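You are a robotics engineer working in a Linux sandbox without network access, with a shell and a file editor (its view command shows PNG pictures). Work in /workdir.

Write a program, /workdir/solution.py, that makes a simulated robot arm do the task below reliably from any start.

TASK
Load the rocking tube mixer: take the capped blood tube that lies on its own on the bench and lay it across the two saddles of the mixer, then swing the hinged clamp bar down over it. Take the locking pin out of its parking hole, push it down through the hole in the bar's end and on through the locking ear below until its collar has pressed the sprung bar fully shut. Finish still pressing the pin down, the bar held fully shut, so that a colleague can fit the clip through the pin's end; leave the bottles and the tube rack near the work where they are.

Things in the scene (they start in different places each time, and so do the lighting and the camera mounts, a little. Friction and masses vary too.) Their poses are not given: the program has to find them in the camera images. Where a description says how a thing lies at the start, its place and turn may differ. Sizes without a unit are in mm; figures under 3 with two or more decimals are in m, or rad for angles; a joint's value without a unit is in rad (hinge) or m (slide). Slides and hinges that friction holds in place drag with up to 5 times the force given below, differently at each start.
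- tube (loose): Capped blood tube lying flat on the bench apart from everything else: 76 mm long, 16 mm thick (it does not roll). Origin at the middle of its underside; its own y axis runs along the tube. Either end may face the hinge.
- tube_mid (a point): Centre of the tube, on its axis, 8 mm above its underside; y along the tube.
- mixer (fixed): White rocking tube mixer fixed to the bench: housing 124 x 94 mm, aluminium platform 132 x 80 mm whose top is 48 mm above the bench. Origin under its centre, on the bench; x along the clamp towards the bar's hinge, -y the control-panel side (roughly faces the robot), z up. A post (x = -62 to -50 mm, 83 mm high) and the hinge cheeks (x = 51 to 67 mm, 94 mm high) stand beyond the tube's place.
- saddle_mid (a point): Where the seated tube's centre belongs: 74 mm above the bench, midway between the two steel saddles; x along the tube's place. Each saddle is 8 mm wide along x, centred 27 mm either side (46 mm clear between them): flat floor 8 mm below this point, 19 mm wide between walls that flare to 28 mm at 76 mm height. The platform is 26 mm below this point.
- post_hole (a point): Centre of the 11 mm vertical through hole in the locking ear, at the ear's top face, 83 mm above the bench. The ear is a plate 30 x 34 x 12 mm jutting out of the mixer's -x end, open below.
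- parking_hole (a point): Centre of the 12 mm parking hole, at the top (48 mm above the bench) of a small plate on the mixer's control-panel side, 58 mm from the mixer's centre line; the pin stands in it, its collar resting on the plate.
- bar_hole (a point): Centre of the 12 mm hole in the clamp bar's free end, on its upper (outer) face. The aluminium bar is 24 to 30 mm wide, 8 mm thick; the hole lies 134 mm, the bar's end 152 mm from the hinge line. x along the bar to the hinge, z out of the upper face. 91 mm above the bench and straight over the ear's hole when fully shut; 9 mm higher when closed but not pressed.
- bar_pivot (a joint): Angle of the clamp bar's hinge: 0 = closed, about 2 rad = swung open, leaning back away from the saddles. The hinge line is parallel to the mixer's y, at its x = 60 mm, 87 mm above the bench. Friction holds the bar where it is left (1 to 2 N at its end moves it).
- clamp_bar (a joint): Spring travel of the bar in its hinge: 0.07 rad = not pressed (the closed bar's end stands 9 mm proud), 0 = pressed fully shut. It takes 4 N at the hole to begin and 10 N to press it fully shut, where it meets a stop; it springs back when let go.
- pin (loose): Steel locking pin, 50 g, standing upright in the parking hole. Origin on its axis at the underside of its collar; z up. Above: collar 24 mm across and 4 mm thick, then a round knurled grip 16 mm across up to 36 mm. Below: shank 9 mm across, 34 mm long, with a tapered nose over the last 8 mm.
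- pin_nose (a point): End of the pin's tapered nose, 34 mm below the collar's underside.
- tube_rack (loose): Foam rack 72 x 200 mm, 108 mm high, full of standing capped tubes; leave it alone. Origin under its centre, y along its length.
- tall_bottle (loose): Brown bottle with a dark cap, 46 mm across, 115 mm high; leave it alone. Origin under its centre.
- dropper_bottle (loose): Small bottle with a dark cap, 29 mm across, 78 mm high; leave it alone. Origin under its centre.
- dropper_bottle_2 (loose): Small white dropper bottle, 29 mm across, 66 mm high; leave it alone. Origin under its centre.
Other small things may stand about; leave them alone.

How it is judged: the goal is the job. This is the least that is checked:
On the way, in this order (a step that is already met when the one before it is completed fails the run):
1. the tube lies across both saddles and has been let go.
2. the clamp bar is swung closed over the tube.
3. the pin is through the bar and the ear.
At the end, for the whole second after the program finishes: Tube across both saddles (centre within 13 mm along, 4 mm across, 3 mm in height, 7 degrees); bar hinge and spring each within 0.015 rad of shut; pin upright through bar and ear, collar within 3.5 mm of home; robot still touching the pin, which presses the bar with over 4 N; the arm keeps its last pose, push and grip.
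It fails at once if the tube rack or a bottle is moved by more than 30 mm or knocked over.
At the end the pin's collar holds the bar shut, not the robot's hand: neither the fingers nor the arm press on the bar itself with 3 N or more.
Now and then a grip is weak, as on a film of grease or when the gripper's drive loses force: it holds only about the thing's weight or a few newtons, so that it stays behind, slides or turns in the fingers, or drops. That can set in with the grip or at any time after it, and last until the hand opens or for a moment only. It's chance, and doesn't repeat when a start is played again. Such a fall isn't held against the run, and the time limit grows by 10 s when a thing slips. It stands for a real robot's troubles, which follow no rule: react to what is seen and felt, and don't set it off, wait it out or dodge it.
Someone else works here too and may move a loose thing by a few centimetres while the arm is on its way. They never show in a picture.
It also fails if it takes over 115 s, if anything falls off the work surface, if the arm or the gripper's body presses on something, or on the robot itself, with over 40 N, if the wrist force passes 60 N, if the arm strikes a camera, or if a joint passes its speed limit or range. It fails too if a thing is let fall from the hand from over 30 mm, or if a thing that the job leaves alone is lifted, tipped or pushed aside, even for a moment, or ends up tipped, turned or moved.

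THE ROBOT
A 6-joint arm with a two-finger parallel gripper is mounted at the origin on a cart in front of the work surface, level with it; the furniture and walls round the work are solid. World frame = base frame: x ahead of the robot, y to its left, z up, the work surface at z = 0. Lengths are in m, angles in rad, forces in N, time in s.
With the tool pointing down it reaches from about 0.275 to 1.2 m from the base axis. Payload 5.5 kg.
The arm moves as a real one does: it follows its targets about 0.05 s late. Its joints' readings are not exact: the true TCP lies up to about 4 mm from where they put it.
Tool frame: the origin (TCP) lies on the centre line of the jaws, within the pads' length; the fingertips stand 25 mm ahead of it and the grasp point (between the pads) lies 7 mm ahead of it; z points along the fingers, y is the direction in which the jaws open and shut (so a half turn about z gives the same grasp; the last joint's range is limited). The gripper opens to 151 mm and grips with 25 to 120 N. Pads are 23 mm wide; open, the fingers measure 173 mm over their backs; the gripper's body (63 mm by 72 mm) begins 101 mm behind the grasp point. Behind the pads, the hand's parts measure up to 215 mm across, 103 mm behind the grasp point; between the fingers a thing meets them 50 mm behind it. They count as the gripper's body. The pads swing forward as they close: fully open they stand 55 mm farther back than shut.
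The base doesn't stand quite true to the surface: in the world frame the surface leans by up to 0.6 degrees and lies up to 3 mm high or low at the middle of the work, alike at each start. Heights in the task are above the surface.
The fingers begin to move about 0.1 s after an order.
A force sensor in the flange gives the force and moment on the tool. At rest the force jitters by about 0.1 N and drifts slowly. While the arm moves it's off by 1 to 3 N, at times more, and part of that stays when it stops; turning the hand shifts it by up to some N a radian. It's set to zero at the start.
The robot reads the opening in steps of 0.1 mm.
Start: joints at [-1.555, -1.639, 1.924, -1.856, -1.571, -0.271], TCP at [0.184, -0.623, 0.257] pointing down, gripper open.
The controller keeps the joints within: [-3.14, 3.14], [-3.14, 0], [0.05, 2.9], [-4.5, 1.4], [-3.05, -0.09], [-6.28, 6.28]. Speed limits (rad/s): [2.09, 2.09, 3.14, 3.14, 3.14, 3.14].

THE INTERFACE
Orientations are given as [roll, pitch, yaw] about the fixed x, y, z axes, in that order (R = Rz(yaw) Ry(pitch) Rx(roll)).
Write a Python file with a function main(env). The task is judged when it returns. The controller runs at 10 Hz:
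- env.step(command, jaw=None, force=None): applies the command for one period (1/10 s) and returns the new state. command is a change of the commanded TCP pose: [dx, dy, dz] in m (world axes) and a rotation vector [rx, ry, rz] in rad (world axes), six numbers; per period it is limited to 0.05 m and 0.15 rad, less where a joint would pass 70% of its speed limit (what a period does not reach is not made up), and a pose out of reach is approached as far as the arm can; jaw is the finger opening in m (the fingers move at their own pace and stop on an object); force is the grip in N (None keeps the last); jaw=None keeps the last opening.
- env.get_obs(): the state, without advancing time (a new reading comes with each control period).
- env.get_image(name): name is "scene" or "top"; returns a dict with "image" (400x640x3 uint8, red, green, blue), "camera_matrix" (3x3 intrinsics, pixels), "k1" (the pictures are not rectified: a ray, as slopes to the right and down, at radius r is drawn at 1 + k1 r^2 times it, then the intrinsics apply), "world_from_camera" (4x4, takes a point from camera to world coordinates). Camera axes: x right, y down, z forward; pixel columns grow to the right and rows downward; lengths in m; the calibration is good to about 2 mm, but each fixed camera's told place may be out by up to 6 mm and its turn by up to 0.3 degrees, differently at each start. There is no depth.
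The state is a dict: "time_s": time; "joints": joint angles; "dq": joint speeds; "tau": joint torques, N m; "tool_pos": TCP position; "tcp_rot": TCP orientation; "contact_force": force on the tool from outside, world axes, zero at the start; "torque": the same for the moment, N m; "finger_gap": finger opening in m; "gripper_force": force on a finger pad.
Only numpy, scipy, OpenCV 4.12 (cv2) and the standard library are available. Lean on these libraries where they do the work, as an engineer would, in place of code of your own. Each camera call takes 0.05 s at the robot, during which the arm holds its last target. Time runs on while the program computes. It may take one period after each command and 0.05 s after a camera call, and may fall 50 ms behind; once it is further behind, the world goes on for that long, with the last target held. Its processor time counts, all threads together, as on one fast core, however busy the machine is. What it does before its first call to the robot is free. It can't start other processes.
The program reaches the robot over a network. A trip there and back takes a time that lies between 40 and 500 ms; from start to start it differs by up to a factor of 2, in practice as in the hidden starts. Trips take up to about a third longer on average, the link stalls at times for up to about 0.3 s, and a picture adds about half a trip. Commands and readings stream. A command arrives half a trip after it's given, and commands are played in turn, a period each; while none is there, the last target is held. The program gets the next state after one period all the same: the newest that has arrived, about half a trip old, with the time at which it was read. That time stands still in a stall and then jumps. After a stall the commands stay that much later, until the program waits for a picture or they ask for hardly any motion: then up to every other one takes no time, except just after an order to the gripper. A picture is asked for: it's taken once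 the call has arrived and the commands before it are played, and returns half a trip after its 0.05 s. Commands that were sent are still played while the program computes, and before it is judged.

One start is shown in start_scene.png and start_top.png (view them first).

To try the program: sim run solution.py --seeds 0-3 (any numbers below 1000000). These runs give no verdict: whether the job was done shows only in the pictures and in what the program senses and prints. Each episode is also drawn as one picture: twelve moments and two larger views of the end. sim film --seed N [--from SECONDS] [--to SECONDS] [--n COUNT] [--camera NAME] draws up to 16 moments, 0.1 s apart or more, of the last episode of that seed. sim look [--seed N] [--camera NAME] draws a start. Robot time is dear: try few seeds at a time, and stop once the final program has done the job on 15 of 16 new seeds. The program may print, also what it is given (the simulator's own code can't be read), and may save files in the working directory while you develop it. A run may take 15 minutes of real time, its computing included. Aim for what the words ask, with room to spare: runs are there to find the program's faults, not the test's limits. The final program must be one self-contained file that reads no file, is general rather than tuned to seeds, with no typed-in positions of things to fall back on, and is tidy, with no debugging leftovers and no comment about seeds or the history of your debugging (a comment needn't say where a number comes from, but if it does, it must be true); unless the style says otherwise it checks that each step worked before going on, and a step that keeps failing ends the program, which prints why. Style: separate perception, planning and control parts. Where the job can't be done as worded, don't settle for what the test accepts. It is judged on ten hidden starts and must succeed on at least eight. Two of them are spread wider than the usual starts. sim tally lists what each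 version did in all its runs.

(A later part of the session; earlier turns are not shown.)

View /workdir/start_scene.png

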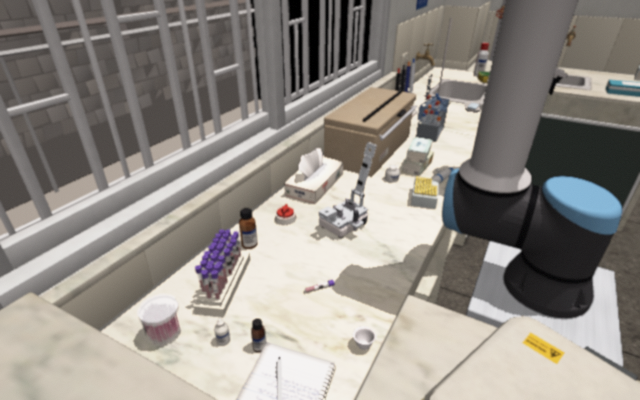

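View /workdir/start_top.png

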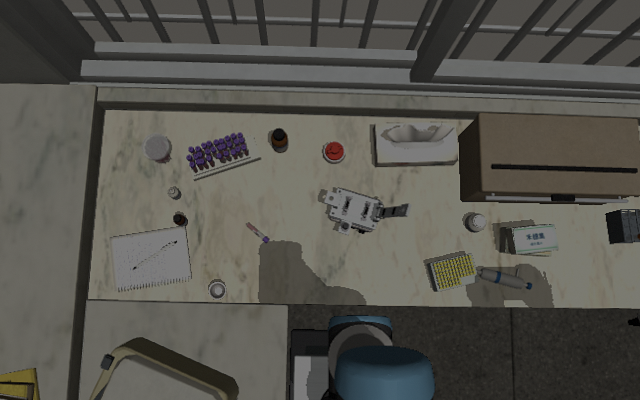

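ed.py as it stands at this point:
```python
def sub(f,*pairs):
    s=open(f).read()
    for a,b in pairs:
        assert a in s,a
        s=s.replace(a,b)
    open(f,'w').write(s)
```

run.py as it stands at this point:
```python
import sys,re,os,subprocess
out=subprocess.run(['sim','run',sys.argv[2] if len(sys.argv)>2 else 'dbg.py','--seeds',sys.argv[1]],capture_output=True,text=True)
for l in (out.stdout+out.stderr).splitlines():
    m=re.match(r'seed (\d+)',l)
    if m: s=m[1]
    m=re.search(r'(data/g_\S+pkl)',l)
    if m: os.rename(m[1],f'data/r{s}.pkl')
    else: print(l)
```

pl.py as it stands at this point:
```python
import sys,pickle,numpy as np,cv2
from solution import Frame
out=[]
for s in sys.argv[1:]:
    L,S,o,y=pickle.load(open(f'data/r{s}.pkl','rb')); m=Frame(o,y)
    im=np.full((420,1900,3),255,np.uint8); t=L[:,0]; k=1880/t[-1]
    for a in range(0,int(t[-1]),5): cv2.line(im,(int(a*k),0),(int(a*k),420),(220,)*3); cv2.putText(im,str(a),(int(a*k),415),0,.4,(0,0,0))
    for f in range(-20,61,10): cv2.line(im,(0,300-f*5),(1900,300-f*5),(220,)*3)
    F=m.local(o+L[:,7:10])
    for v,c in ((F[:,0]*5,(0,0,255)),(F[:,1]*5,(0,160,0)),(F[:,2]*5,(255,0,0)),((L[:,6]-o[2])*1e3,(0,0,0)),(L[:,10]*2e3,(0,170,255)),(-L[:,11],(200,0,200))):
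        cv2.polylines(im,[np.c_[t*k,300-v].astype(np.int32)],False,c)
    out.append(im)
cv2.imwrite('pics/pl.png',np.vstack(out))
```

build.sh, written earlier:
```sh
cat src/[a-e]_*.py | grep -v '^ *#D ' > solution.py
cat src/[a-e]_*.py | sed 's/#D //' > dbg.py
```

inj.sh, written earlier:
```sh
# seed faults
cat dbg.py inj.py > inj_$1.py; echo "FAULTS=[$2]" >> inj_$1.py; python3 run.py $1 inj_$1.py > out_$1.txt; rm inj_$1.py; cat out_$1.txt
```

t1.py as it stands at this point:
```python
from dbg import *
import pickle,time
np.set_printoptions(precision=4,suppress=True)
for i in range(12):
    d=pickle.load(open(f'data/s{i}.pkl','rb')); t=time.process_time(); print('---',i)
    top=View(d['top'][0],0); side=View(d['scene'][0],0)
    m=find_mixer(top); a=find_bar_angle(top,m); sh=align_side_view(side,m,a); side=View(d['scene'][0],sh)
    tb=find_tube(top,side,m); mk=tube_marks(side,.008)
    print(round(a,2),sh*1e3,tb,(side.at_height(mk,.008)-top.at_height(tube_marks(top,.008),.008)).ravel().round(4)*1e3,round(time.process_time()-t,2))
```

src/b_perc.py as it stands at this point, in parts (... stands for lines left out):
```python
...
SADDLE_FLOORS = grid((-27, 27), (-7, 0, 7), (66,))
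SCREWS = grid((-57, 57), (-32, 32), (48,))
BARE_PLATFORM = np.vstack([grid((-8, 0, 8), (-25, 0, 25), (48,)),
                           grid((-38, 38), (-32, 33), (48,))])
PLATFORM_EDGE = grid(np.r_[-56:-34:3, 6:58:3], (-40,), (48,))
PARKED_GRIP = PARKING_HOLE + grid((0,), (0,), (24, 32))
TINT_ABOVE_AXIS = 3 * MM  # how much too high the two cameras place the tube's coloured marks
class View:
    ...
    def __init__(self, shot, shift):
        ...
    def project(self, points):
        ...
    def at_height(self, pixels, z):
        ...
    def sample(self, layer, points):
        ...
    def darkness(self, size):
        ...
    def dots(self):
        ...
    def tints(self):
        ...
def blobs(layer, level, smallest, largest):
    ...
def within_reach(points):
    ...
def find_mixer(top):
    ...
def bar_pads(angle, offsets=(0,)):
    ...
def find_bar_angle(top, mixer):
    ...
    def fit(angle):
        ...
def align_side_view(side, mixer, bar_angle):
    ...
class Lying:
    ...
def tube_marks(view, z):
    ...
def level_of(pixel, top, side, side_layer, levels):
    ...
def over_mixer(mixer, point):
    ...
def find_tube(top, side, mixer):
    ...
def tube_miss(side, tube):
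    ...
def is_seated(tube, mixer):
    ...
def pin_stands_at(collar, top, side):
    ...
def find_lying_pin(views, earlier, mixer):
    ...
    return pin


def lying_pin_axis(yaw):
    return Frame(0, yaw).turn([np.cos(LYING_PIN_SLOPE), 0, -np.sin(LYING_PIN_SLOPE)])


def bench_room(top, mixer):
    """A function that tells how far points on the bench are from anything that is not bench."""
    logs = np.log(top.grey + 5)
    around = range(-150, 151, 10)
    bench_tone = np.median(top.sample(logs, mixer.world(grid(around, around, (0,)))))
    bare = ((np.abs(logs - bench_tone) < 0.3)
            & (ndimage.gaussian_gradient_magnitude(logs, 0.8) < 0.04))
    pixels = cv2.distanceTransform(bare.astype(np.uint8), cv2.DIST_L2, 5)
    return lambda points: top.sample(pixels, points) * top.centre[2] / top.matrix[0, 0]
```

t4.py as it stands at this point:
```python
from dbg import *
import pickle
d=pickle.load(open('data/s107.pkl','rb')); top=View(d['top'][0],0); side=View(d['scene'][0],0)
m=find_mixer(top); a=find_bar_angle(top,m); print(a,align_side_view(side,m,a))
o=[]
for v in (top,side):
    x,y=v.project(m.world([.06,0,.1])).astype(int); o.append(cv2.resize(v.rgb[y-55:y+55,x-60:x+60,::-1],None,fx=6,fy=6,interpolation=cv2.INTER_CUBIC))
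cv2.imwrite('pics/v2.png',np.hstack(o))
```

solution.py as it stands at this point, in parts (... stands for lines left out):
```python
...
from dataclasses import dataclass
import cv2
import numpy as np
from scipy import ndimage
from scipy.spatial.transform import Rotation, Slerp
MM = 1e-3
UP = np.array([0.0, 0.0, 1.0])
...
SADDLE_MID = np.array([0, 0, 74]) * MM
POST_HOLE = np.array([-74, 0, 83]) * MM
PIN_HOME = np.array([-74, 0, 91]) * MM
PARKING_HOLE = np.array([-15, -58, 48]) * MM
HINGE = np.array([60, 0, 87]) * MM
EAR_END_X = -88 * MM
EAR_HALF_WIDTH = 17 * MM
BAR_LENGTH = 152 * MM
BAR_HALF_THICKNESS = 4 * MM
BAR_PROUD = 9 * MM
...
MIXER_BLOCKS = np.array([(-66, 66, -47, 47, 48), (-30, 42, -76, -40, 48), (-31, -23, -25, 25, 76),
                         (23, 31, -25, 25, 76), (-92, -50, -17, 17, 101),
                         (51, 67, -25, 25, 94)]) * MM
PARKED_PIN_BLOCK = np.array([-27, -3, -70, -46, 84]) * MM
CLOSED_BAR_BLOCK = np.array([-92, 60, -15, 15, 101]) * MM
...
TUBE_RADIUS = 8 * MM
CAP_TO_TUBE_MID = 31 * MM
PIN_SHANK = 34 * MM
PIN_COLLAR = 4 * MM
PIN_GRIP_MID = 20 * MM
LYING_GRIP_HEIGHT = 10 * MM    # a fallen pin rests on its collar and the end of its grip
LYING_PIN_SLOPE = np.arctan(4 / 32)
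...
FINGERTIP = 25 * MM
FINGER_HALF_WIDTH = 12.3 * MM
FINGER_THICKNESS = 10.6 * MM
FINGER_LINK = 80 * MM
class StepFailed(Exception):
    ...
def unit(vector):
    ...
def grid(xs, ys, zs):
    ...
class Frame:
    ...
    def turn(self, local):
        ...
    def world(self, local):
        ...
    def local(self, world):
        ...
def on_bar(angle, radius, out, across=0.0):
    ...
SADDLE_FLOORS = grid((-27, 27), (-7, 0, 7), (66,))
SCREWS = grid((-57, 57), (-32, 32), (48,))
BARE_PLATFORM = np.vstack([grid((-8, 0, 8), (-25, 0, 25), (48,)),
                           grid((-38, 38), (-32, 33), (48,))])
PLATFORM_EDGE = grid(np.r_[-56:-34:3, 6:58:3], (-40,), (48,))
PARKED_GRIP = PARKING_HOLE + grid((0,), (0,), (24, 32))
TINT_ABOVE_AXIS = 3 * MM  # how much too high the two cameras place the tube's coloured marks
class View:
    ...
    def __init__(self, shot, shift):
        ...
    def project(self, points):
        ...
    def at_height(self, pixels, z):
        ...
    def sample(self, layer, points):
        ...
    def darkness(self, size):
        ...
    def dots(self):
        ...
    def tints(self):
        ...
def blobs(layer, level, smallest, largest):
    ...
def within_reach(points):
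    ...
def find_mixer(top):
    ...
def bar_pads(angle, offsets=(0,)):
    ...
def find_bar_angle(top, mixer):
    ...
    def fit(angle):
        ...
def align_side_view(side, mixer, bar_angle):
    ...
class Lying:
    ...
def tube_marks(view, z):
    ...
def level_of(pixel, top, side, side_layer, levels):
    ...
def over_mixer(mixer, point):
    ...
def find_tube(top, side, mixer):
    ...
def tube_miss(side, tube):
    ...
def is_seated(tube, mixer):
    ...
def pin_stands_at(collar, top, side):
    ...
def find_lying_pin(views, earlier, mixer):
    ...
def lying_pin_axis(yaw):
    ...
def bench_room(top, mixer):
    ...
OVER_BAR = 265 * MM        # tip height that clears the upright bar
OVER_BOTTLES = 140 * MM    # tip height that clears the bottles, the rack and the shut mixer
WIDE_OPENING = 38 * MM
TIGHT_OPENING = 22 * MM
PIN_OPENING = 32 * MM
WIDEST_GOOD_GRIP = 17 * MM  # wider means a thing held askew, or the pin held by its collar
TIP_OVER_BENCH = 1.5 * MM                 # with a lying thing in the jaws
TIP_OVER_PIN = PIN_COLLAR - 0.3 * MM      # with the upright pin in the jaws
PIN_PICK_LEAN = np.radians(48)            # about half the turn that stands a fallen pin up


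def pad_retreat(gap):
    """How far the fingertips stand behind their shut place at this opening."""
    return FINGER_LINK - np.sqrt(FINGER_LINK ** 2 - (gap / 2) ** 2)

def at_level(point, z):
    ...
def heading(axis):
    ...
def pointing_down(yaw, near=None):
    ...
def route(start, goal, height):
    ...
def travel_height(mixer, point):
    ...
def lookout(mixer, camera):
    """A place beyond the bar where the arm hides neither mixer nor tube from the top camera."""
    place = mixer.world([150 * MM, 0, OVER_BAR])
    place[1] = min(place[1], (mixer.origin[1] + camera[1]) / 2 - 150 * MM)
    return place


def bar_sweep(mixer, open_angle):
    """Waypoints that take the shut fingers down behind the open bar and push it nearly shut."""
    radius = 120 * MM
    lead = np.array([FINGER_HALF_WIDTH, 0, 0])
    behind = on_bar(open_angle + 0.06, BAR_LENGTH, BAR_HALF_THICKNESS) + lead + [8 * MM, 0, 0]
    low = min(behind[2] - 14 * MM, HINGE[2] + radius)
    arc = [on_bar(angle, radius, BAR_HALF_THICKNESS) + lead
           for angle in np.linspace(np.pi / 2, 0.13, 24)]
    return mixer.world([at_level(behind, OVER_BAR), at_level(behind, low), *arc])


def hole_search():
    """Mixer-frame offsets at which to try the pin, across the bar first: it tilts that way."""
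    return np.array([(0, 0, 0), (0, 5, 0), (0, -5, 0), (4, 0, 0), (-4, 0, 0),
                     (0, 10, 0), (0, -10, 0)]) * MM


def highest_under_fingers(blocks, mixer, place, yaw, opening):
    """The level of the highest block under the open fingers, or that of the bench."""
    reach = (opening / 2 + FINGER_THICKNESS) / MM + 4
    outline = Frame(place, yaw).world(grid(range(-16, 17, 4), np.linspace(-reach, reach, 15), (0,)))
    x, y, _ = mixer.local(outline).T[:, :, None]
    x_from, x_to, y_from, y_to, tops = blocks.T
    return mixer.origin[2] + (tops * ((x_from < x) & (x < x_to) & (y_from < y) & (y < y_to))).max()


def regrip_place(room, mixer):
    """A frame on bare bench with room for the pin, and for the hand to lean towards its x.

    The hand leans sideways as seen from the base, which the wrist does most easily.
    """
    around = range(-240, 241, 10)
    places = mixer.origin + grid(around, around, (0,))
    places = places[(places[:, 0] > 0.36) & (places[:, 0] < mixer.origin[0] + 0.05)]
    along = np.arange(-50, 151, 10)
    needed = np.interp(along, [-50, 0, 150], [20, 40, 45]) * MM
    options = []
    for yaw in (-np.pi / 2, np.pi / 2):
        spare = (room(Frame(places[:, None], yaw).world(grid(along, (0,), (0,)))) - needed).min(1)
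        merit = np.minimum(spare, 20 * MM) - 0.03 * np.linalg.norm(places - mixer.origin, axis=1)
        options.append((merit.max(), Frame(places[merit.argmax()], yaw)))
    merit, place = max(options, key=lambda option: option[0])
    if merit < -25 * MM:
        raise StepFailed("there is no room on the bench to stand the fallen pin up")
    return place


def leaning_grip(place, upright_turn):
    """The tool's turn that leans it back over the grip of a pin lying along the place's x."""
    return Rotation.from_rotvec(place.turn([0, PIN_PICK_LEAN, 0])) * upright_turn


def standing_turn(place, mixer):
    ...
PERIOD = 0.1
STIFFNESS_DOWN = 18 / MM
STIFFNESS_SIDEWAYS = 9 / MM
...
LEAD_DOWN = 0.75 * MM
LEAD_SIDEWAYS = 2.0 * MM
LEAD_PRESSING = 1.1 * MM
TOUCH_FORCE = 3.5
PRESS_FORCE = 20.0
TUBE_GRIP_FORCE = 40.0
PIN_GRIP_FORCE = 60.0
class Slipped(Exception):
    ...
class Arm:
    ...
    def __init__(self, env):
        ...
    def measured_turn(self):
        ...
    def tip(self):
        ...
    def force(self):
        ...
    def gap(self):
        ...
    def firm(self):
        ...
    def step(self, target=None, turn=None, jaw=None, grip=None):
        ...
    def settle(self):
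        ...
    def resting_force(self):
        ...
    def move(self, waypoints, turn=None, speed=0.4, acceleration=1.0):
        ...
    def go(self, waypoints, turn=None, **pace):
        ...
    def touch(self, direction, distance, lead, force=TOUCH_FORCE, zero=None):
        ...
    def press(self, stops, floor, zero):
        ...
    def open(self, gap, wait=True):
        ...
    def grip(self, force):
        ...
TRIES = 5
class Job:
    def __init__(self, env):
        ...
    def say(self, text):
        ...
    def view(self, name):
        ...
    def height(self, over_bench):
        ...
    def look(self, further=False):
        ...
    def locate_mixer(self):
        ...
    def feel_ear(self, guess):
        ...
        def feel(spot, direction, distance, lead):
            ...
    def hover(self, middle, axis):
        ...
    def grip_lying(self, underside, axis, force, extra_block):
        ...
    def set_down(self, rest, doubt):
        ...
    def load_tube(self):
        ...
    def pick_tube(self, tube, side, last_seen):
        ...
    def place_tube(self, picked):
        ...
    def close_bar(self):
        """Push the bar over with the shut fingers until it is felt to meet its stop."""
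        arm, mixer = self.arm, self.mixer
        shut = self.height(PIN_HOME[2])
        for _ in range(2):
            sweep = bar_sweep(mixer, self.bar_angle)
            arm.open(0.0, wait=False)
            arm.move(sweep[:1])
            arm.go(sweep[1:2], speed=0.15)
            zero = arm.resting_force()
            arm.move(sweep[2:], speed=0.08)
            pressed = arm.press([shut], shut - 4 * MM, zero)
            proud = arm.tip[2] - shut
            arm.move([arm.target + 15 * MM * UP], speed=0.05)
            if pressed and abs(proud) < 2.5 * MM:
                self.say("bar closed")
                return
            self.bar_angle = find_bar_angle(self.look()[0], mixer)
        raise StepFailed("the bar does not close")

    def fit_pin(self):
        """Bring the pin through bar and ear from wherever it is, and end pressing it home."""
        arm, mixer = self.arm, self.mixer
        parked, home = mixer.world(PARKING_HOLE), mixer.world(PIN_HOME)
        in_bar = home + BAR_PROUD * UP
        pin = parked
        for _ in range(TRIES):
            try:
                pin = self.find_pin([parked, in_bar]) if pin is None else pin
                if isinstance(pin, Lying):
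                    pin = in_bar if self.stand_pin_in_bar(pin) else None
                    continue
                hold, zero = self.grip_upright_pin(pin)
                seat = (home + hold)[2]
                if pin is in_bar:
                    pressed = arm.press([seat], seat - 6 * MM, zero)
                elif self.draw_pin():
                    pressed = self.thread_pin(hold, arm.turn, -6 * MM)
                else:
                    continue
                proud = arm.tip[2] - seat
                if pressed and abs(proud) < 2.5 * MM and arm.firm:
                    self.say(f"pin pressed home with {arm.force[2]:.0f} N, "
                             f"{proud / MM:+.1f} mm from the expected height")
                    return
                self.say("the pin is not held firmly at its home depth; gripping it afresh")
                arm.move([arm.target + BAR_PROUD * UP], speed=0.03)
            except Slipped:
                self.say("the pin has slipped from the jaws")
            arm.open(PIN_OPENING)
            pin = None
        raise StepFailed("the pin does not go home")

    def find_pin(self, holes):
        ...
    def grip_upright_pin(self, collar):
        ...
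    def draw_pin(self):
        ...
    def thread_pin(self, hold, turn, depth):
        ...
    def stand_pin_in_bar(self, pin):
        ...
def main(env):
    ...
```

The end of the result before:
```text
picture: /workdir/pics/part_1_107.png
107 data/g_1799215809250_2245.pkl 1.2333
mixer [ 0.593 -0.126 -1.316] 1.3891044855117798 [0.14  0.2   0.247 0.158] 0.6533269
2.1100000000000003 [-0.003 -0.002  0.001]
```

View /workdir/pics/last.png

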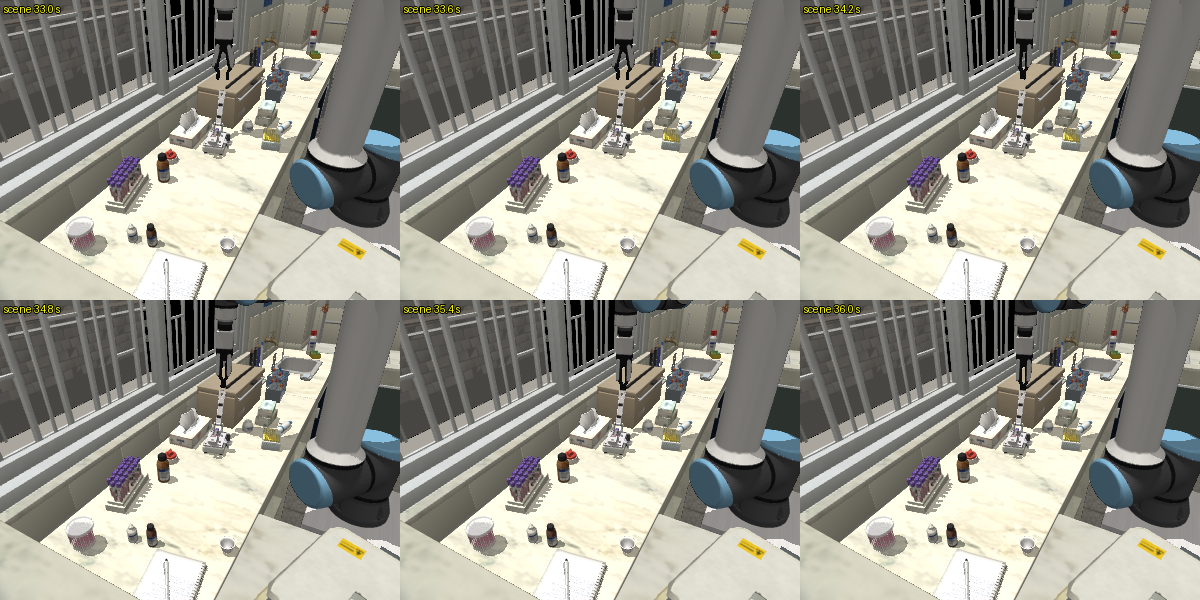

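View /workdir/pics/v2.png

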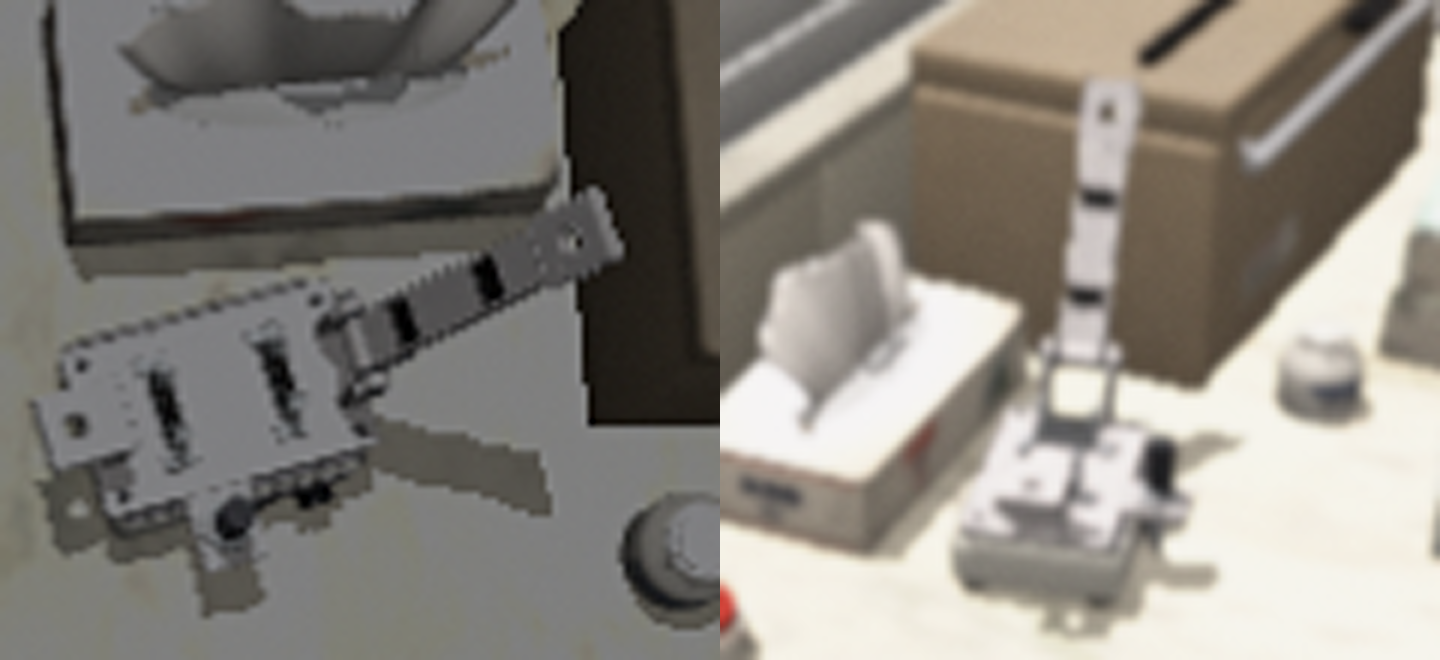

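```bash
cd /workdir; python3 - <<'E'
from ed import sub
s=open('src/c_plan.py').read()
a=s.index('def bar_sweep'); b=s.index('def hole_search')
s=s[:a]+'''def bar_sweep(mixer, open_angle):
    """Waypoints from just behind the open bar's end that push it, without sliding, nearly shut.

    While the bar leans back its end rests on the fingers' side; after that their edge is on it.
    """
    leaning_back = [on_bar(angle, BAR_LENGTH, BAR_HALF_THICKNESS) - BAR_OVERLAP * UP
                    for angle in np.linspace(open_angle + 0.03, np.pi / 2, 10)]
    falling = [on_bar(angle, BAR_LENGTH - BAR_OVERLAP, BAR_HALF_THICKNESS)
               for angle in np.linspace(np.pi / 2, 0.1, 24)]
    behind = leaning_back[0] + [10 * MM, 0, 0]
    return mixer.world(np.array([behind, *leaning_back, *falling]) + [FINGER_HALF_WIDTH, 0, 0])


'''+s[b:]
a=s.index('def regrip_place'); b=s.index('def leaning_grip')
s=s[:a]+'''def regrip_place(room, mixer):
    """A frame on bare bench with room for the pin, and for the hand to lean towards its x.

    The hand leans to the robot's left, so that with the pin upright it leans over the shut bar.
    """
    yaw = np.pi / 2
    around = range(-240, 241, 10)
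    places = mixer.origin + grid(around, around, (0,))
    places = places[(places[:, 0] > 0.4) & (places[:, 0] < mixer.origin[0] + 0.05)]
    along = np.arange(-50, 181, 10)
    needed = np.interp(along, [-50, 0, 180], [20, 40, 45]) * MM
    spare = (room(Frame(places[:, None], yaw).world(grid(along, (0,), (0,)))) - needed).min(1)
    if not np.any(spare > -15 * MM):
        raise StepFailed("there is no room on the bench to stand the fallen pin up")
    merit = np.minimum(spare, 20 * MM) - 0.03 * np.linalg.norm(places - mixer.origin, axis=1)
    return Frame(places[merit.argmax()], yaw)


'''+s[b:]
s=s.replace("PIN_PICK_LEAN = ","BAR_OVERLAP = 9 * MM                      # of the fingers with the bar's end as they push it\nPIN_PICK_LEAN = ",1)
open('src/c_plan.py','w').write(s)
sub('src/e_job.py',("""            arm.move(sweep[:1])
            arm.go(sweep[1:2], speed=0.15)
            zero = arm.resting_force()
            arm.move(sweep[2:], speed=0.08)
""","""            arm.move([at_level(sweep[0], self.height(OVER_BAR))])
            arm.go([sweep[0] + 12 * MM * UP], speed=0.15)
            zero = arm.resting_force()
            obstacle = arm.touch(-UP, 12 * MM, 2 * LEAD_DOWN, zero=zero)
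            if obstacle is not None:
                self.say("something stands behind the bar; keeping above it")
                back = mixer.local(sweep)[:, 0] > HINGE[0]
                sweep[back, 2] = np.maximum(sweep[back, 2], obstacle[2] + 1.5 * MM)
            arm.move(sweep, speed=0.08)
"""),
("""self.say("the pin is not held firmly at its home depth; gripping it afresh")""",
"""self.say(f"the pin stops {proud / MM:+.1f} mm from home, gripped with "
                         f"{arm.state['gripper_force']:.0f} N; gripping it afresh")"""))
E
sh build.sh; awk 'length>100' solution.py; (python3 run.py 107 & python3 run.py 10; wait) | grep -v "tube fit\|levels"; python3 pl.py 107 10; python3 - <<'E'
from solution import *
import pickle
for i in list(range(12))+[107]:
    top=View(pickle.load(open(f'data/s{i}.pkl','rb'))['top'][0],0); m=find_mixer(top); print(i,regrip_place(bench_room(top,m),m).origin.round(2),end='; ')
E
```

View /workdir/pics/pl.png

```text
seed 107: ran (60.21 s, 0.18 s of it while the program computed)
  peaks (forces smoothed over 0.04 s; joint_speed as a share of its limit): {'wrist_N': 22.89, 'joint_speed': 0.56}
  printed:
    mixer [ 0.593 -0.126 -1.316] 1.3852900266647339 [0.136 0.199 0.244 0.157] 0.65348613
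    corr [-2.274  3.533  4.001] guess [ 1.37   1.162 -0.57 ] bar 2.1100000000000003
     14.6 s  mixer located
    seated? [-499.152  -39.153  -66.   ] [ 0.137 -0.991  0.   ]
      hover [0.455 0.585] [0.383 0.592]
      bench [ 0.     0.    -0.044]
      grip 22.9833 0.012091 40.800780057907104
      in hand 0.7969348168669753 1.1512839532023562 True
     30.9 s  landed [ 0.    -0.     0.526]
    seated? [-2.542 -1.054 -0.884] [1.    0.012 0.   ]
     33.0 s  tube lies in the saddles, -2.5 mm along, -1.1 across
    bar True -0.9328045159742865 [-70.035   1.549  90.067]
     44.9 s  bar closed
      grip 49.0833 0.012626 60.0949150029237
     57.5 s  thread True [-73.479   0.891  91.476]
      pin True 0.4761695858140902 [-73.479   0.891  95.176] 0.012519
     57.5 s  pin pressed home with 21 N, +0.5 mm from the expected height
    end [-3.094  6.553 20.18 ] 0.012519
seed 107 drawn, picture: /workdir/pics/film_40_107.png
1 run
seed 10: ran (60.94 s, 0.14 s of it while the program computed)
  peaks (forces smoothed over 0.04 s; joint_speed as a share of its limit): {'wrist_N': 24.96, 'joint_speed': 0.43}
  printed:
    mixer [ 0.549 -0.057 -1.234] 1.2105658054351807 [0.158 0.215 0.162 0.052] 0.7452007
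    corr [-0.861 -4.131  3.59 ] guess [-0.3   -0.181  0.004] bar 2.130000000000001
     16.1 s  mixer located
    seated? [-242.215  -45.701  -66.   ] [-0.933 -0.36   0.   ]
      hover [0.681 0.23 ] [0.163 0.33 ]
      bench [ 0.     0.    -0.811]
      grip 24.0417 0.012091 40.44248700141907
      in hand 0.26357485326291813 0.7807919951807022 True
     31.2 s  landed [0.    0.    0.445]
    seated? [ 0.648 -1.377  0.524] [-1.     0.021  0.   ]
     33.3 s  tube lies in the saddles, +0.6 mm along, -1.4 across
    bar True -0.9380838414217996 [-69.975   1.299  90.062]
     45.2 s  bar closed
      grip 49.3833 0.012626 59.92535577867784
     58.2 s  thread True [-73.382   0.649  91.387]
      pin True 0.3867207822633445 [-73.382   0.649  95.087] 0.012519
     58.2 s  pin pressed home with 21 N, +0.4 mm from the expected height
    end [-3.236 -1.838 19.146] 0.012519
seed 10 drawn, picture: /workdir/pics/film_39_10.png
1 run
0 [0.59 0.13 0.  ]; 1 [0.43 0.12 0.  ]; 
Traceback (most recent call last):
  File "<stdin>", line 4, in <module>
  File "/workdir/solution.py", line 454, in regrip_place
    raise StepFailed("there is no room on the bench to stand the fallen pin up")
solution.StepFailed: there is no room on the bench to stand the fallen pin up
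```

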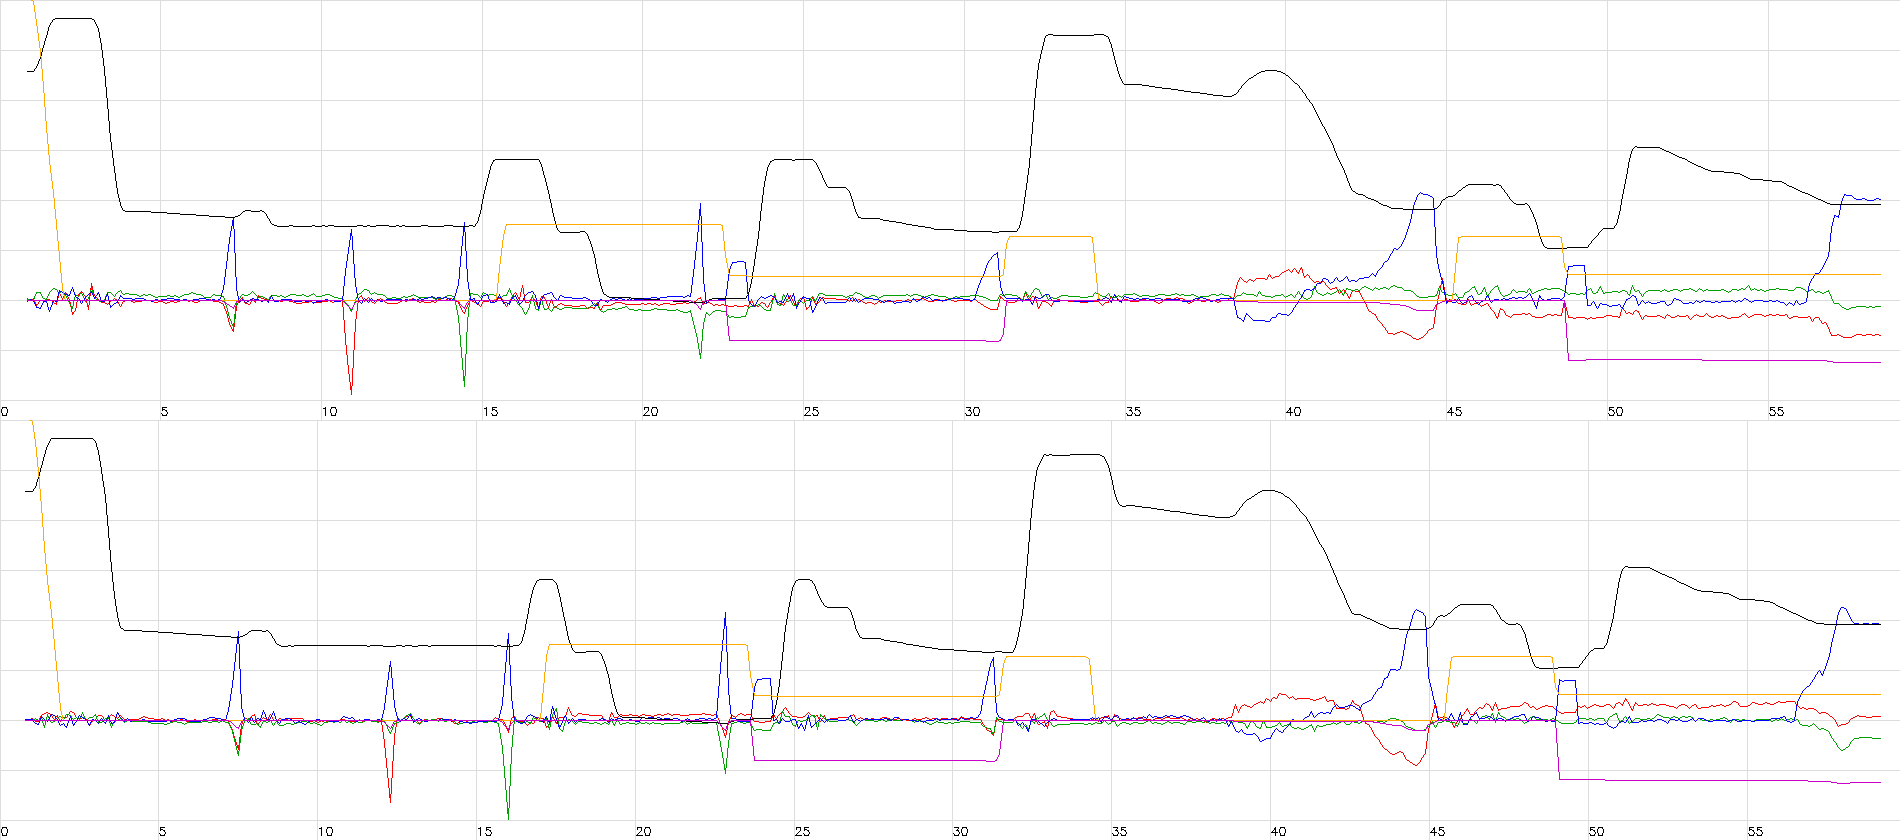

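```bash
cd /workdir; python3 - <<'E'
from ed import sub
s=open('src/b_perc.py').read(); a=s.index('def bench_room')
s=s[:a]+'''def bench_room(top, mixer):
    """A function that tells how far points on the bench are from anything but the loose tube."""
    logs = np.log(top.grey + 5)
    around = range(-150, 151, 10)
    bench_tone = np.median(top.sample(logs, mixer.world(grid(around, around, (0,)))))
    bare = ((np.abs(logs - bench_tone) < 0.35)
            & (ndimage.gaussian_gradient_magnitude(logs, 0.8) < 0.055)).astype(np.uint8)
    tube = tube_marks(top, mixer.origin[2] + TUBE_RADIUS)
    if tube is not None:
        cv2.polylines(bare, [tube.round().astype(np.int32)], False, 1, 19)
    pixels = cv2.distanceTransform(bare, cv2.DIST_L2, 5)
    return lambda points: top.sample(pixels, points) * top.centre[2] / top.matrix[0, 0]


'''
open('src/b_perc.py','w').write(s)
sub('src/c_plan.py',("mixer.origin[0] + 0.05","mixer.origin[0] + 0.1"))
E
sh build.sh; python3 - <<'E'
from solution import *
import pickle
o=[]
for i in list(range(11))+[11]:
    top=View(pickle.load(open(f'data/s{i}.pkl','rb'))['top'][0],0); m=find_mixer(top); p=regrip_place(bench_room(top,m),m)
    im=top.rgb[...,::-1].copy(); cv2.polylines(im,[top.project(p.world(np.array([[-50,-20,0],[180,-45,0],[180,45,0],[-50,20,0]])*MM)).astype(np.int32)],True,(0,0,255)); o.append(im[110:310,120:460])
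cv2.imwrite('pics/v2.png',np.vstack([np.hstack(o[i:i+4]) for i in (0,4,8)]))
E
sh inj.sh 12 "('pin',lambda p:p[1]>-57.5)"
```

View /workdir/pics/v2.png

```text
seed 12: ran (98.58 s, 0.33 s of it while the program computed)
  peaks (forces smoothed over 0.04 s; joint_speed as a share of its limit): {'wrist_N': 22.96, 'joint_speed': 0.52}
  printed:
    corr [ 0.08  -4.629  4.002] guess [-1.149 -1.65   1.443] bar 1.9200000000000004
     17.1 s  mixer located
    seated? [-289.843  -19.73   -66.   ] [-0.33  -0.944  0.   ]
      hover [0.836 0.815] [0.635 1.244]
      bench [0.    0.    1.375]
      grip 24.825 0.011984 41.24304234981537
      in hand 0.31416854381662357 35.0509199921845 True
     32.8 s  landed [ 0.     0.    -0.101]
    seated? [-0.501 -0.769 -0.1  ] [-1.     0.011  0.   ]
     34.9 s  tube lies in the saddles, -0.5 mm along, -0.8 across
    bar True -0.9810584635707997 [-70.535   1.42   90.019]
     46.8 s  bar closed
      grip 50.9833 0.012519 59.95129178887112
    INJECT pin 52.3833 [-19.516 -53.56  145.367]
     53.3 s  the pin has slipped from the jaws
    stands? 0.08174751 0.23726113
    stands? 0.022622164 1.0468039e-05
    pin? [[-156.127 -159.209   10.   ]] 1.6042771 [0.459] [ 0.001 -0.001  5.585] 1.3203244
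      bench [ 0.     0.    -1.011]
      grip 65.7583 0.010486 61.27951271831989
     72.2 s  landed [0.    0.    1.642]
      lean touch [-5.    -0.     9.693] 0.00914068135337195
      grip 79.0583 0.009523 62.67907842993736
     88.2 s  thread False [-74.168  -0.436 101.681]
     89.4 s  pin stood up in the bar
      grip 93.7583 0.012626 60.77334602302642
      pin True -0.5174152942535176 [-73.925   1.08   94.183] 0.012626
     95.8 s  pin pressed home with 21 N, -0.5 mm from the expected height
    end [-4.317 -1.642 20.22 ] 0.012626
seed 12 drawn, picture: /workdir/pics/film_41_12.png
1 run
```

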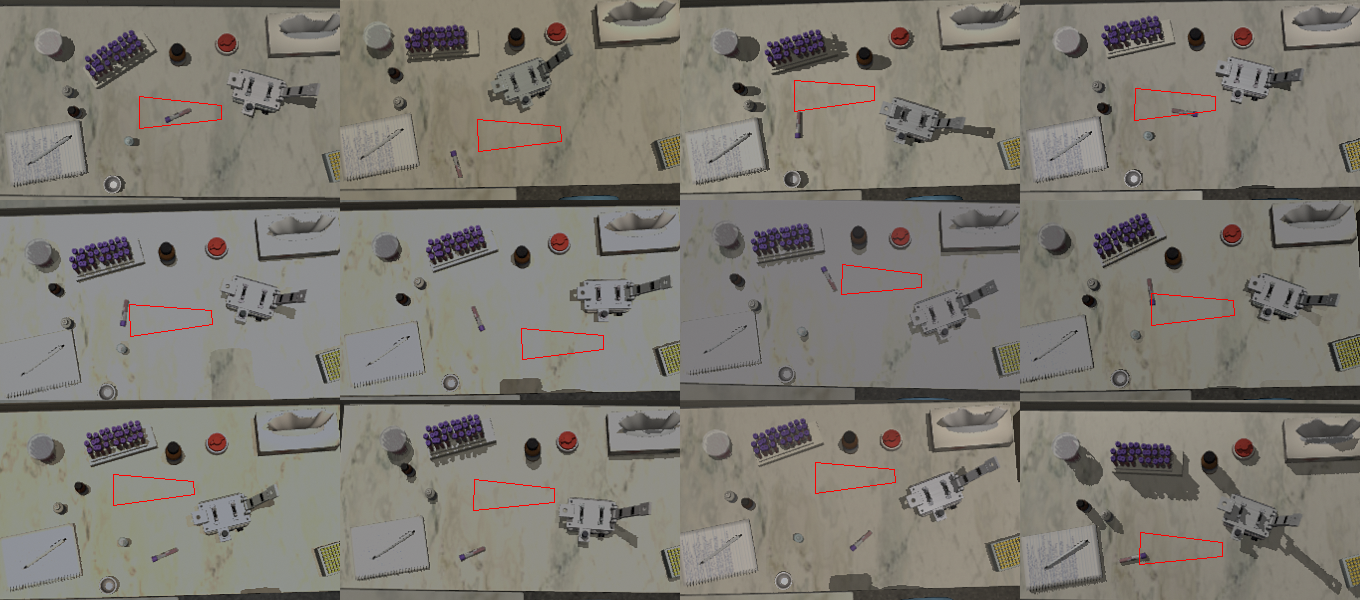

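```bash
cd /workdir; sh build.sh; md5sum solution.py; sim run solution.py --seeds 200-203; sim run solution.py --seeds 204-207
```

```text
207424ab363e15eb3e0995a3b76c5699  solution.py
seed 200: ran (76.48 s, 0.17 s of it while the program computed)
  peaks (forces smoothed over 0.04 s; joint_speed as a share of its limit): {'wrist_N': 30.04, 'joint_speed': 0.47}
  printed:
     18.3 s  mixer located
     38.7 s  tube lies in the saddles, +0.2 mm along, -0.7 across
     52.4 s  bar closed
     57.4 s  the grip on the pin is weak or on its collar
     59.9 s  the grip on the pin is weak or on its collar
     74.8 s  pin pressed home with 20 N, +0.5 mm from the expected height
seed 201: ran (63.82 s, 0.18 s of it while the program computed)
  peaks (forces smoothed over 0.04 s; joint_speed as a share of its limit): {'wrist_N': 30.47, 'joint_speed': 0.42}
  printed:
     18.1 s  mixer located
     36.2 s  tube lies in the saddles, -0.2 mm along, -0.2 across
     48.1 s  bar closed
     62.2 s  pin pressed home with 18 N, +0.8 mm from the expected height
seed 202: ran (57.64 s, 0.19 s of it while the program computed)
  peaks (forces smoothed over 0.04 s; joint_speed as a share of its limit): {'wrist_N': 21.47, 'joint_speed': 0.47}
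  printed:
     15.1 s  mixer located
     31.9 s  tube lies in the saddles, +0.1 mm along, +0.3 across
     43.3 s  bar closed
     56.2 s  pin pressed home with 20 N, +0.7 mm from the expected height
seed 203: ran (75.84 s, 0.16 s of it while the program computed)
  peaks (forces smoothed over 0.04 s; joint_speed as a share of its limit): {'wrist_N': 23.38, 'joint_speed': 0.56}; upsets: ['tube was moved 23 mm at 20.9 s']
  printed:
     19.1 s  mixer located
     22.0 s  the tube is not seen where it lay
     34.6 s  the grip is weak or askew
     46.6 s  tube lies in the saddles, -1.7 mm along, -0.1 across
     59.7 s  bar closed
     74.2 s  pin pressed home with 21 N, +0.7 mm from the expected height
seed 200 drawn, picture: /workdir/pics/film_45_200.png
seed 201 drawn, picture: /workdir/pics/film_45_201.png
seed 202 drawn, picture: /workdir/pics/film_45_202.png
seed 203 drawn, picture: /workdir/pics/film_45_203.png
4 run
seed 204: ran (70.5 s, 0.16 s of it while the program computed)
  peaks (forces smoothed over 0.04 s; joint_speed as a share of its limit): {'wrist_N': 31.45, 'joint_speed': 0.51}
  printed:
     18.9 s  mixer located
     38.3 s  tube lies in the saddles, -0.5 mm along, -0.6 across
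     52.7 s  bar closed
     68.9 s  pin pressed home with 18 N, +0.8 mm from the expected height
seed 205: ran (64.67 s, 0.07 s of it while the program computed)
  peaks (forces smoothed over 0.04 s; joint_speed as a share of its limit): {'wrist_N': 26.32, 'joint_speed': 0.51}; upsets: ['tube was moved 21 mm at 3.6 s']
  printed:
     15.3 s  mixer located
     17.6 s  the tube is not seen where it lay
     37.1 s  tube lies in the saddles, +0.5 mm along, -0.7 across
     48.6 s  bar closed
     63.1 s  pin pressed home with 19 N, +0.6 mm from the expected height
seed 206: ran (79.23 s, 0.18 s of it while the program computed)
  peaks (forces smoothed over 0.04 s; joint_speed as a share of its limit): {'wrist_N': 33.29, 'joint_speed': 0.54}; upsets: ['tube was moved 22 mm at 4.4 s']
  printed:
     19.9 s  mixer located
     22.8 s  the tube is not seen where it lay
     35.3 s  the grip is weak or askew
     48.0 s  tube lies in the saddles, -1.6 mm along, +1.5 across
     61.6 s  bar closed
     77.6 s  pin pressed home with 19 N, +0.7 mm from the expected height
seed 207: ran (70.19 s, 0.19 s of it while the program computed)
  peaks (forces smoothed over 0.04 s; joint_speed as a share of its limit): {'wrist_N': 29.27, 'joint_speed': 0.44}; upsets: ['tube was moved 16 mm at 4.0 s']
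  printed:
     16.9 s  mixer located
     19.1 s  the tube is not seen where it lay
     41.4 s  tube lies in the saddles, +0.1 mm along, +1.2 across
     54.4 s  bar closed
     68.7 s  pin pressed home with 18 N, +0.7 mm from the expected height
seed 204 drawn, picture: /workdir/pics/film_49_204.png
seed 205 drawn, picture: /workdir/pics/film_49_205.png
seed 206 drawn, picture: /workdir/pics/film_49_206.png
seed 207 drawn, picture: /workdir/pics/film_49_207.png
4 run
```

```bash
cd /workdir; sim run solution.py --seeds 208-211; sim run solution.py --seeds 212-215; sim tally | tail -4; python3 - <<'E'
import cv2,glob,numpy as np
o=[cv2.resize(cv2.imread(glob.glob(f'pics/film_*_{s}.png')[0])[830:1090,690:1020],None,fx=1.45,fy=1.45,interpolation=cv2.INTER_CUBIC) for s in range(200,216)]
cv2.imwrite('pics/v2.png',np.vstack([np.hstack(o[i:i+4]) for i in range(0,16,4)]))
E
md5sum solution.py; grep -n "#D\|pickle\|seed" solution.py
```

View /workdir/pics/v2.png

```text
seed 208: ran (63.29 s, 0.15 s of it while the program computed)
  peaks (forces smoothed over 0.04 s; joint_speed as a share of its limit): {'wrist_N': 32.03, 'joint_speed': 0.58}
  printed:
     16.9 s  mixer located
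     35.7 s  tube lies in the saddles, +0.8 mm along, -2.0 across
     47.8 s  bar closed
     61.8 s  pin pressed home with 19 N, +0.5 mm from the expected height
seed 209: ran (69.04 s, 0.2 s of it while the program computed)
  peaks (forces smoothed over 0.04 s; joint_speed as a share of its limit): {'wrist_N': 29.85, 'joint_speed': 0.39}
  printed:
     17.7 s  mixer located
     37.5 s  tube lies in the saddles, -0.8 mm along, -0.8 across
     51.3 s  bar closed
     67.4 s  pin pressed home with 18 N, +0.7 mm from the expected height
seed 210: ran (65.92 s, 0.17 s of it while the program computed)
  peaks (forces smoothed over 0.04 s; joint_speed as a share of its limit): {'wrist_N': 31.59, 'joint_speed': 0.46}; upsets: ['tube was moved 23 mm at 3.9 s']
  printed:
     14.7 s  mixer located
     17.6 s  the tube is not seen where it lay
     39.8 s  tube lies in the saddles, +0.4 mm along, -1.0 across
     51.3 s  bar closed
     64.4 s  pin pressed home with 22 N, +0.6 mm from the expected height
seed 211: ran (64.13 s, 0.17 s of it while the program computed)
  peaks (forces smoothed over 0.04 s; joint_speed as a share of its limit): {'wrist_N': 33.26, 'joint_speed': 0.57}; upsets: ['tube was moved 22 mm at 17.2 s']
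  printed:
     15.7 s  mixer located
     18.2 s  the tube is not seen where it lay
     39.0 s  tube lies in the saddles, -1.7 mm along, -0.1 across
     50.3 s  bar closed
     62.7 s  pin pressed home with 18 N, +0.8 mm from the expected height
seed 208 drawn, picture: /workdir/pics/film_53_208.png
seed 209 drawn, picture: /workdir/pics/film_53_209.png
seed 210 drawn, picture: /workdir/pics/film_53_210.png
seed 211 drawn, picture: /workdir/pics/film_53_211.png
4 run
seed 212: ran (60.32 s, 0.18 s of it while the program computed)
  peaks (forces smoothed over 0.04 s; joint_speed as a share of its limit): {'wrist_N': 23.95, 'joint_speed': 0.45}
  printed:
     15.7 s  mixer located
     32.3 s  no tube in sight
     34.1 s  tube lies in the saddles, -0.2 mm along, -1.4 across
     46.3 s  bar closed
     58.8 s  pin pressed home with 20 N, +0.7 mm from the expected height
seed 213: ran (71.93 s, 0.17 s of it while the program computed)
  peaks (forces smoothed over 0.04 s; joint_speed as a share of its limit): {'wrist_N': 25.57, 'joint_speed': 0.51}
  printed:
     19.7 s  mixer located
     40.9 s  tube lies in the saddles, -4.2 mm along, -0.5 across
     55.0 s  bar closed
     70.3 s  pin pressed home with 22 N, +0.7 mm from the expected height
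seed 214: ran (74.95 s, 0.17 s of it while the program computed)
  peaks (forces smoothed over 0.04 s; joint_speed as a share of its limit): {'wrist_N': 27.81, 'joint_speed': 0.58}; upsets: ['tube was moved 24 mm at 20.9 s']
  printed:
     19.2 s  mixer located
     21.9 s  the tube is not seen where it lay
     45.4 s  tube lies in the saddles, -1.2 mm along, -2.3 across
     58.4 s  bar closed
     73.4 s  pin pressed home with 22 N, +0.4 mm from the expected height
seed 215: ran (69.83 s, 0.2 s of it while the program computed)
  peaks (forces smoothed over 0.04 s; joint_speed as a share of its limit): {'wrist_N': 28.8, 'joint_speed': 0.45}; upsets: ['tube was moved 25 mm at 3.7 s']
  printed:
     17.9 s  mixer located
     20.1 s  the tube is not seen where it lay
     41.5 s  tube lies in the saddles, -0.5 mm along, -1.3 across
     54.0 s  bar closed
     68.3 s  pin pressed home with 23 N, +0.3 mm from the expected height
seed 212 drawn, picture: /workdir/pics/film_57_212.png
seed 213 drawn, picture: /workdir/pics/film_57_213.png
seed 214 drawn, picture: /workdir/pics/film_57_214.png
seed 215 drawn, picture: /workdir/pics/film_57_215.png
4 run
version 15, solution.py: 8 runs, on seeds 100-107; peak wrist force 41 N, highest fall 1 mm, largest shift of a thing to be left alone 0 mm
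version 16, dbg.py: 2 runs, on seeds 10,107; peak wrist force 25 N, highest fall 0 mm, largest shift of a thing to be left alone 0 mm
version 17, inj_12.py: 1 runs, on seeds 12; peak wrist force 23 N, highest fall 34 mm, largest shift of a thing to be left alone 0 mm
version 18, solution.py as it stands: 16 runs, on seeds 200-215; peak wrist force 33 N, highest fall 0 mm, largest shift of a thing to be left alone 0 mm
207424ab363e15eb3e0995a3b76c5699  solution.py
```

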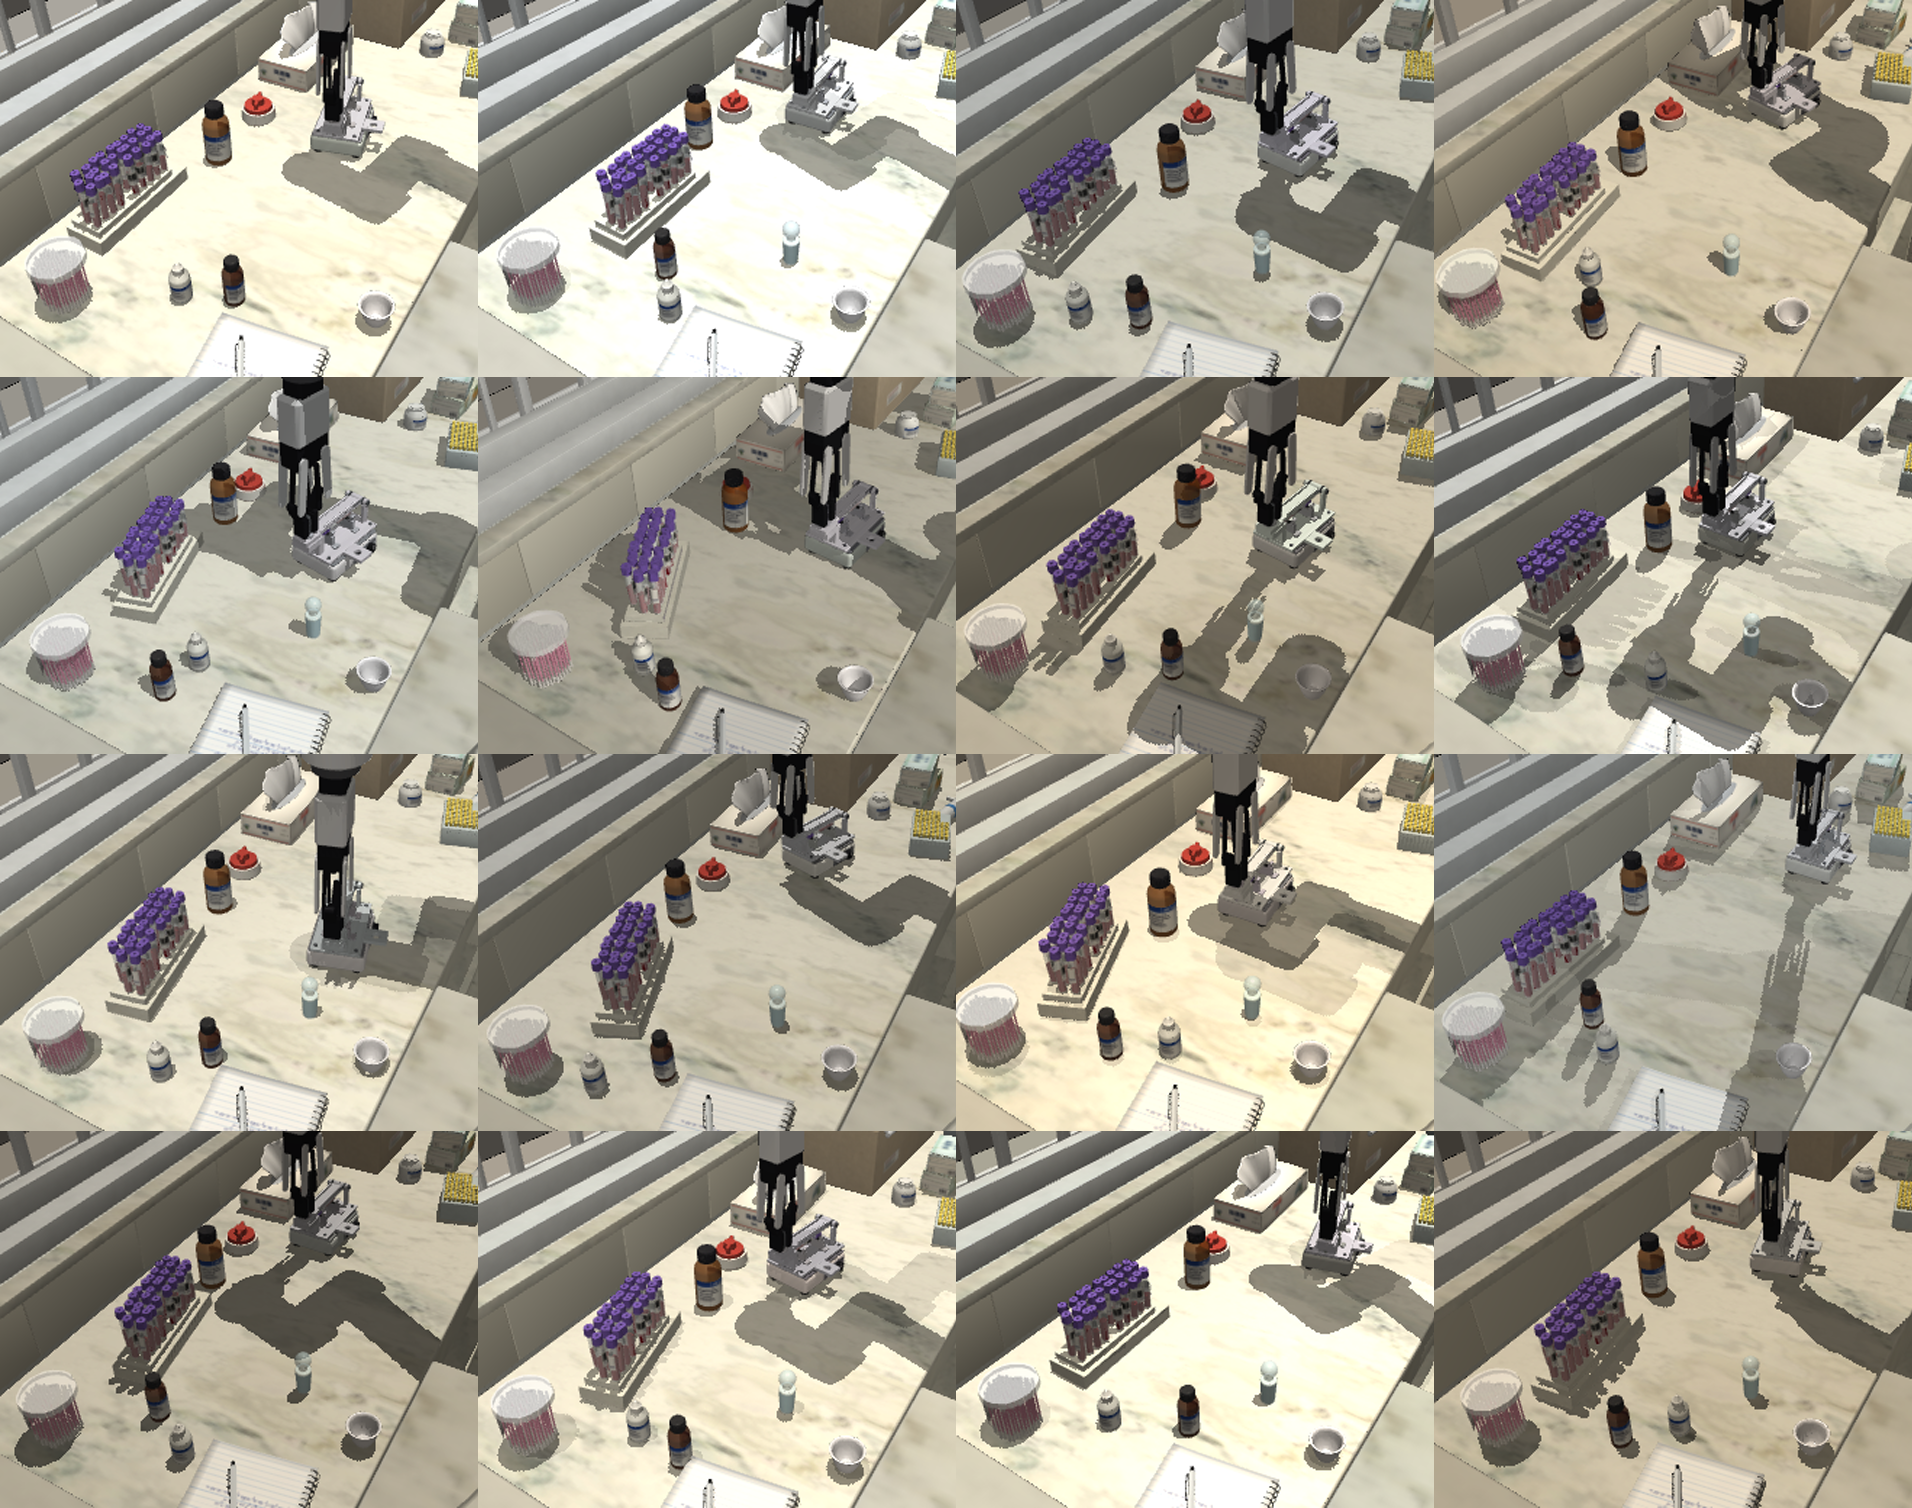

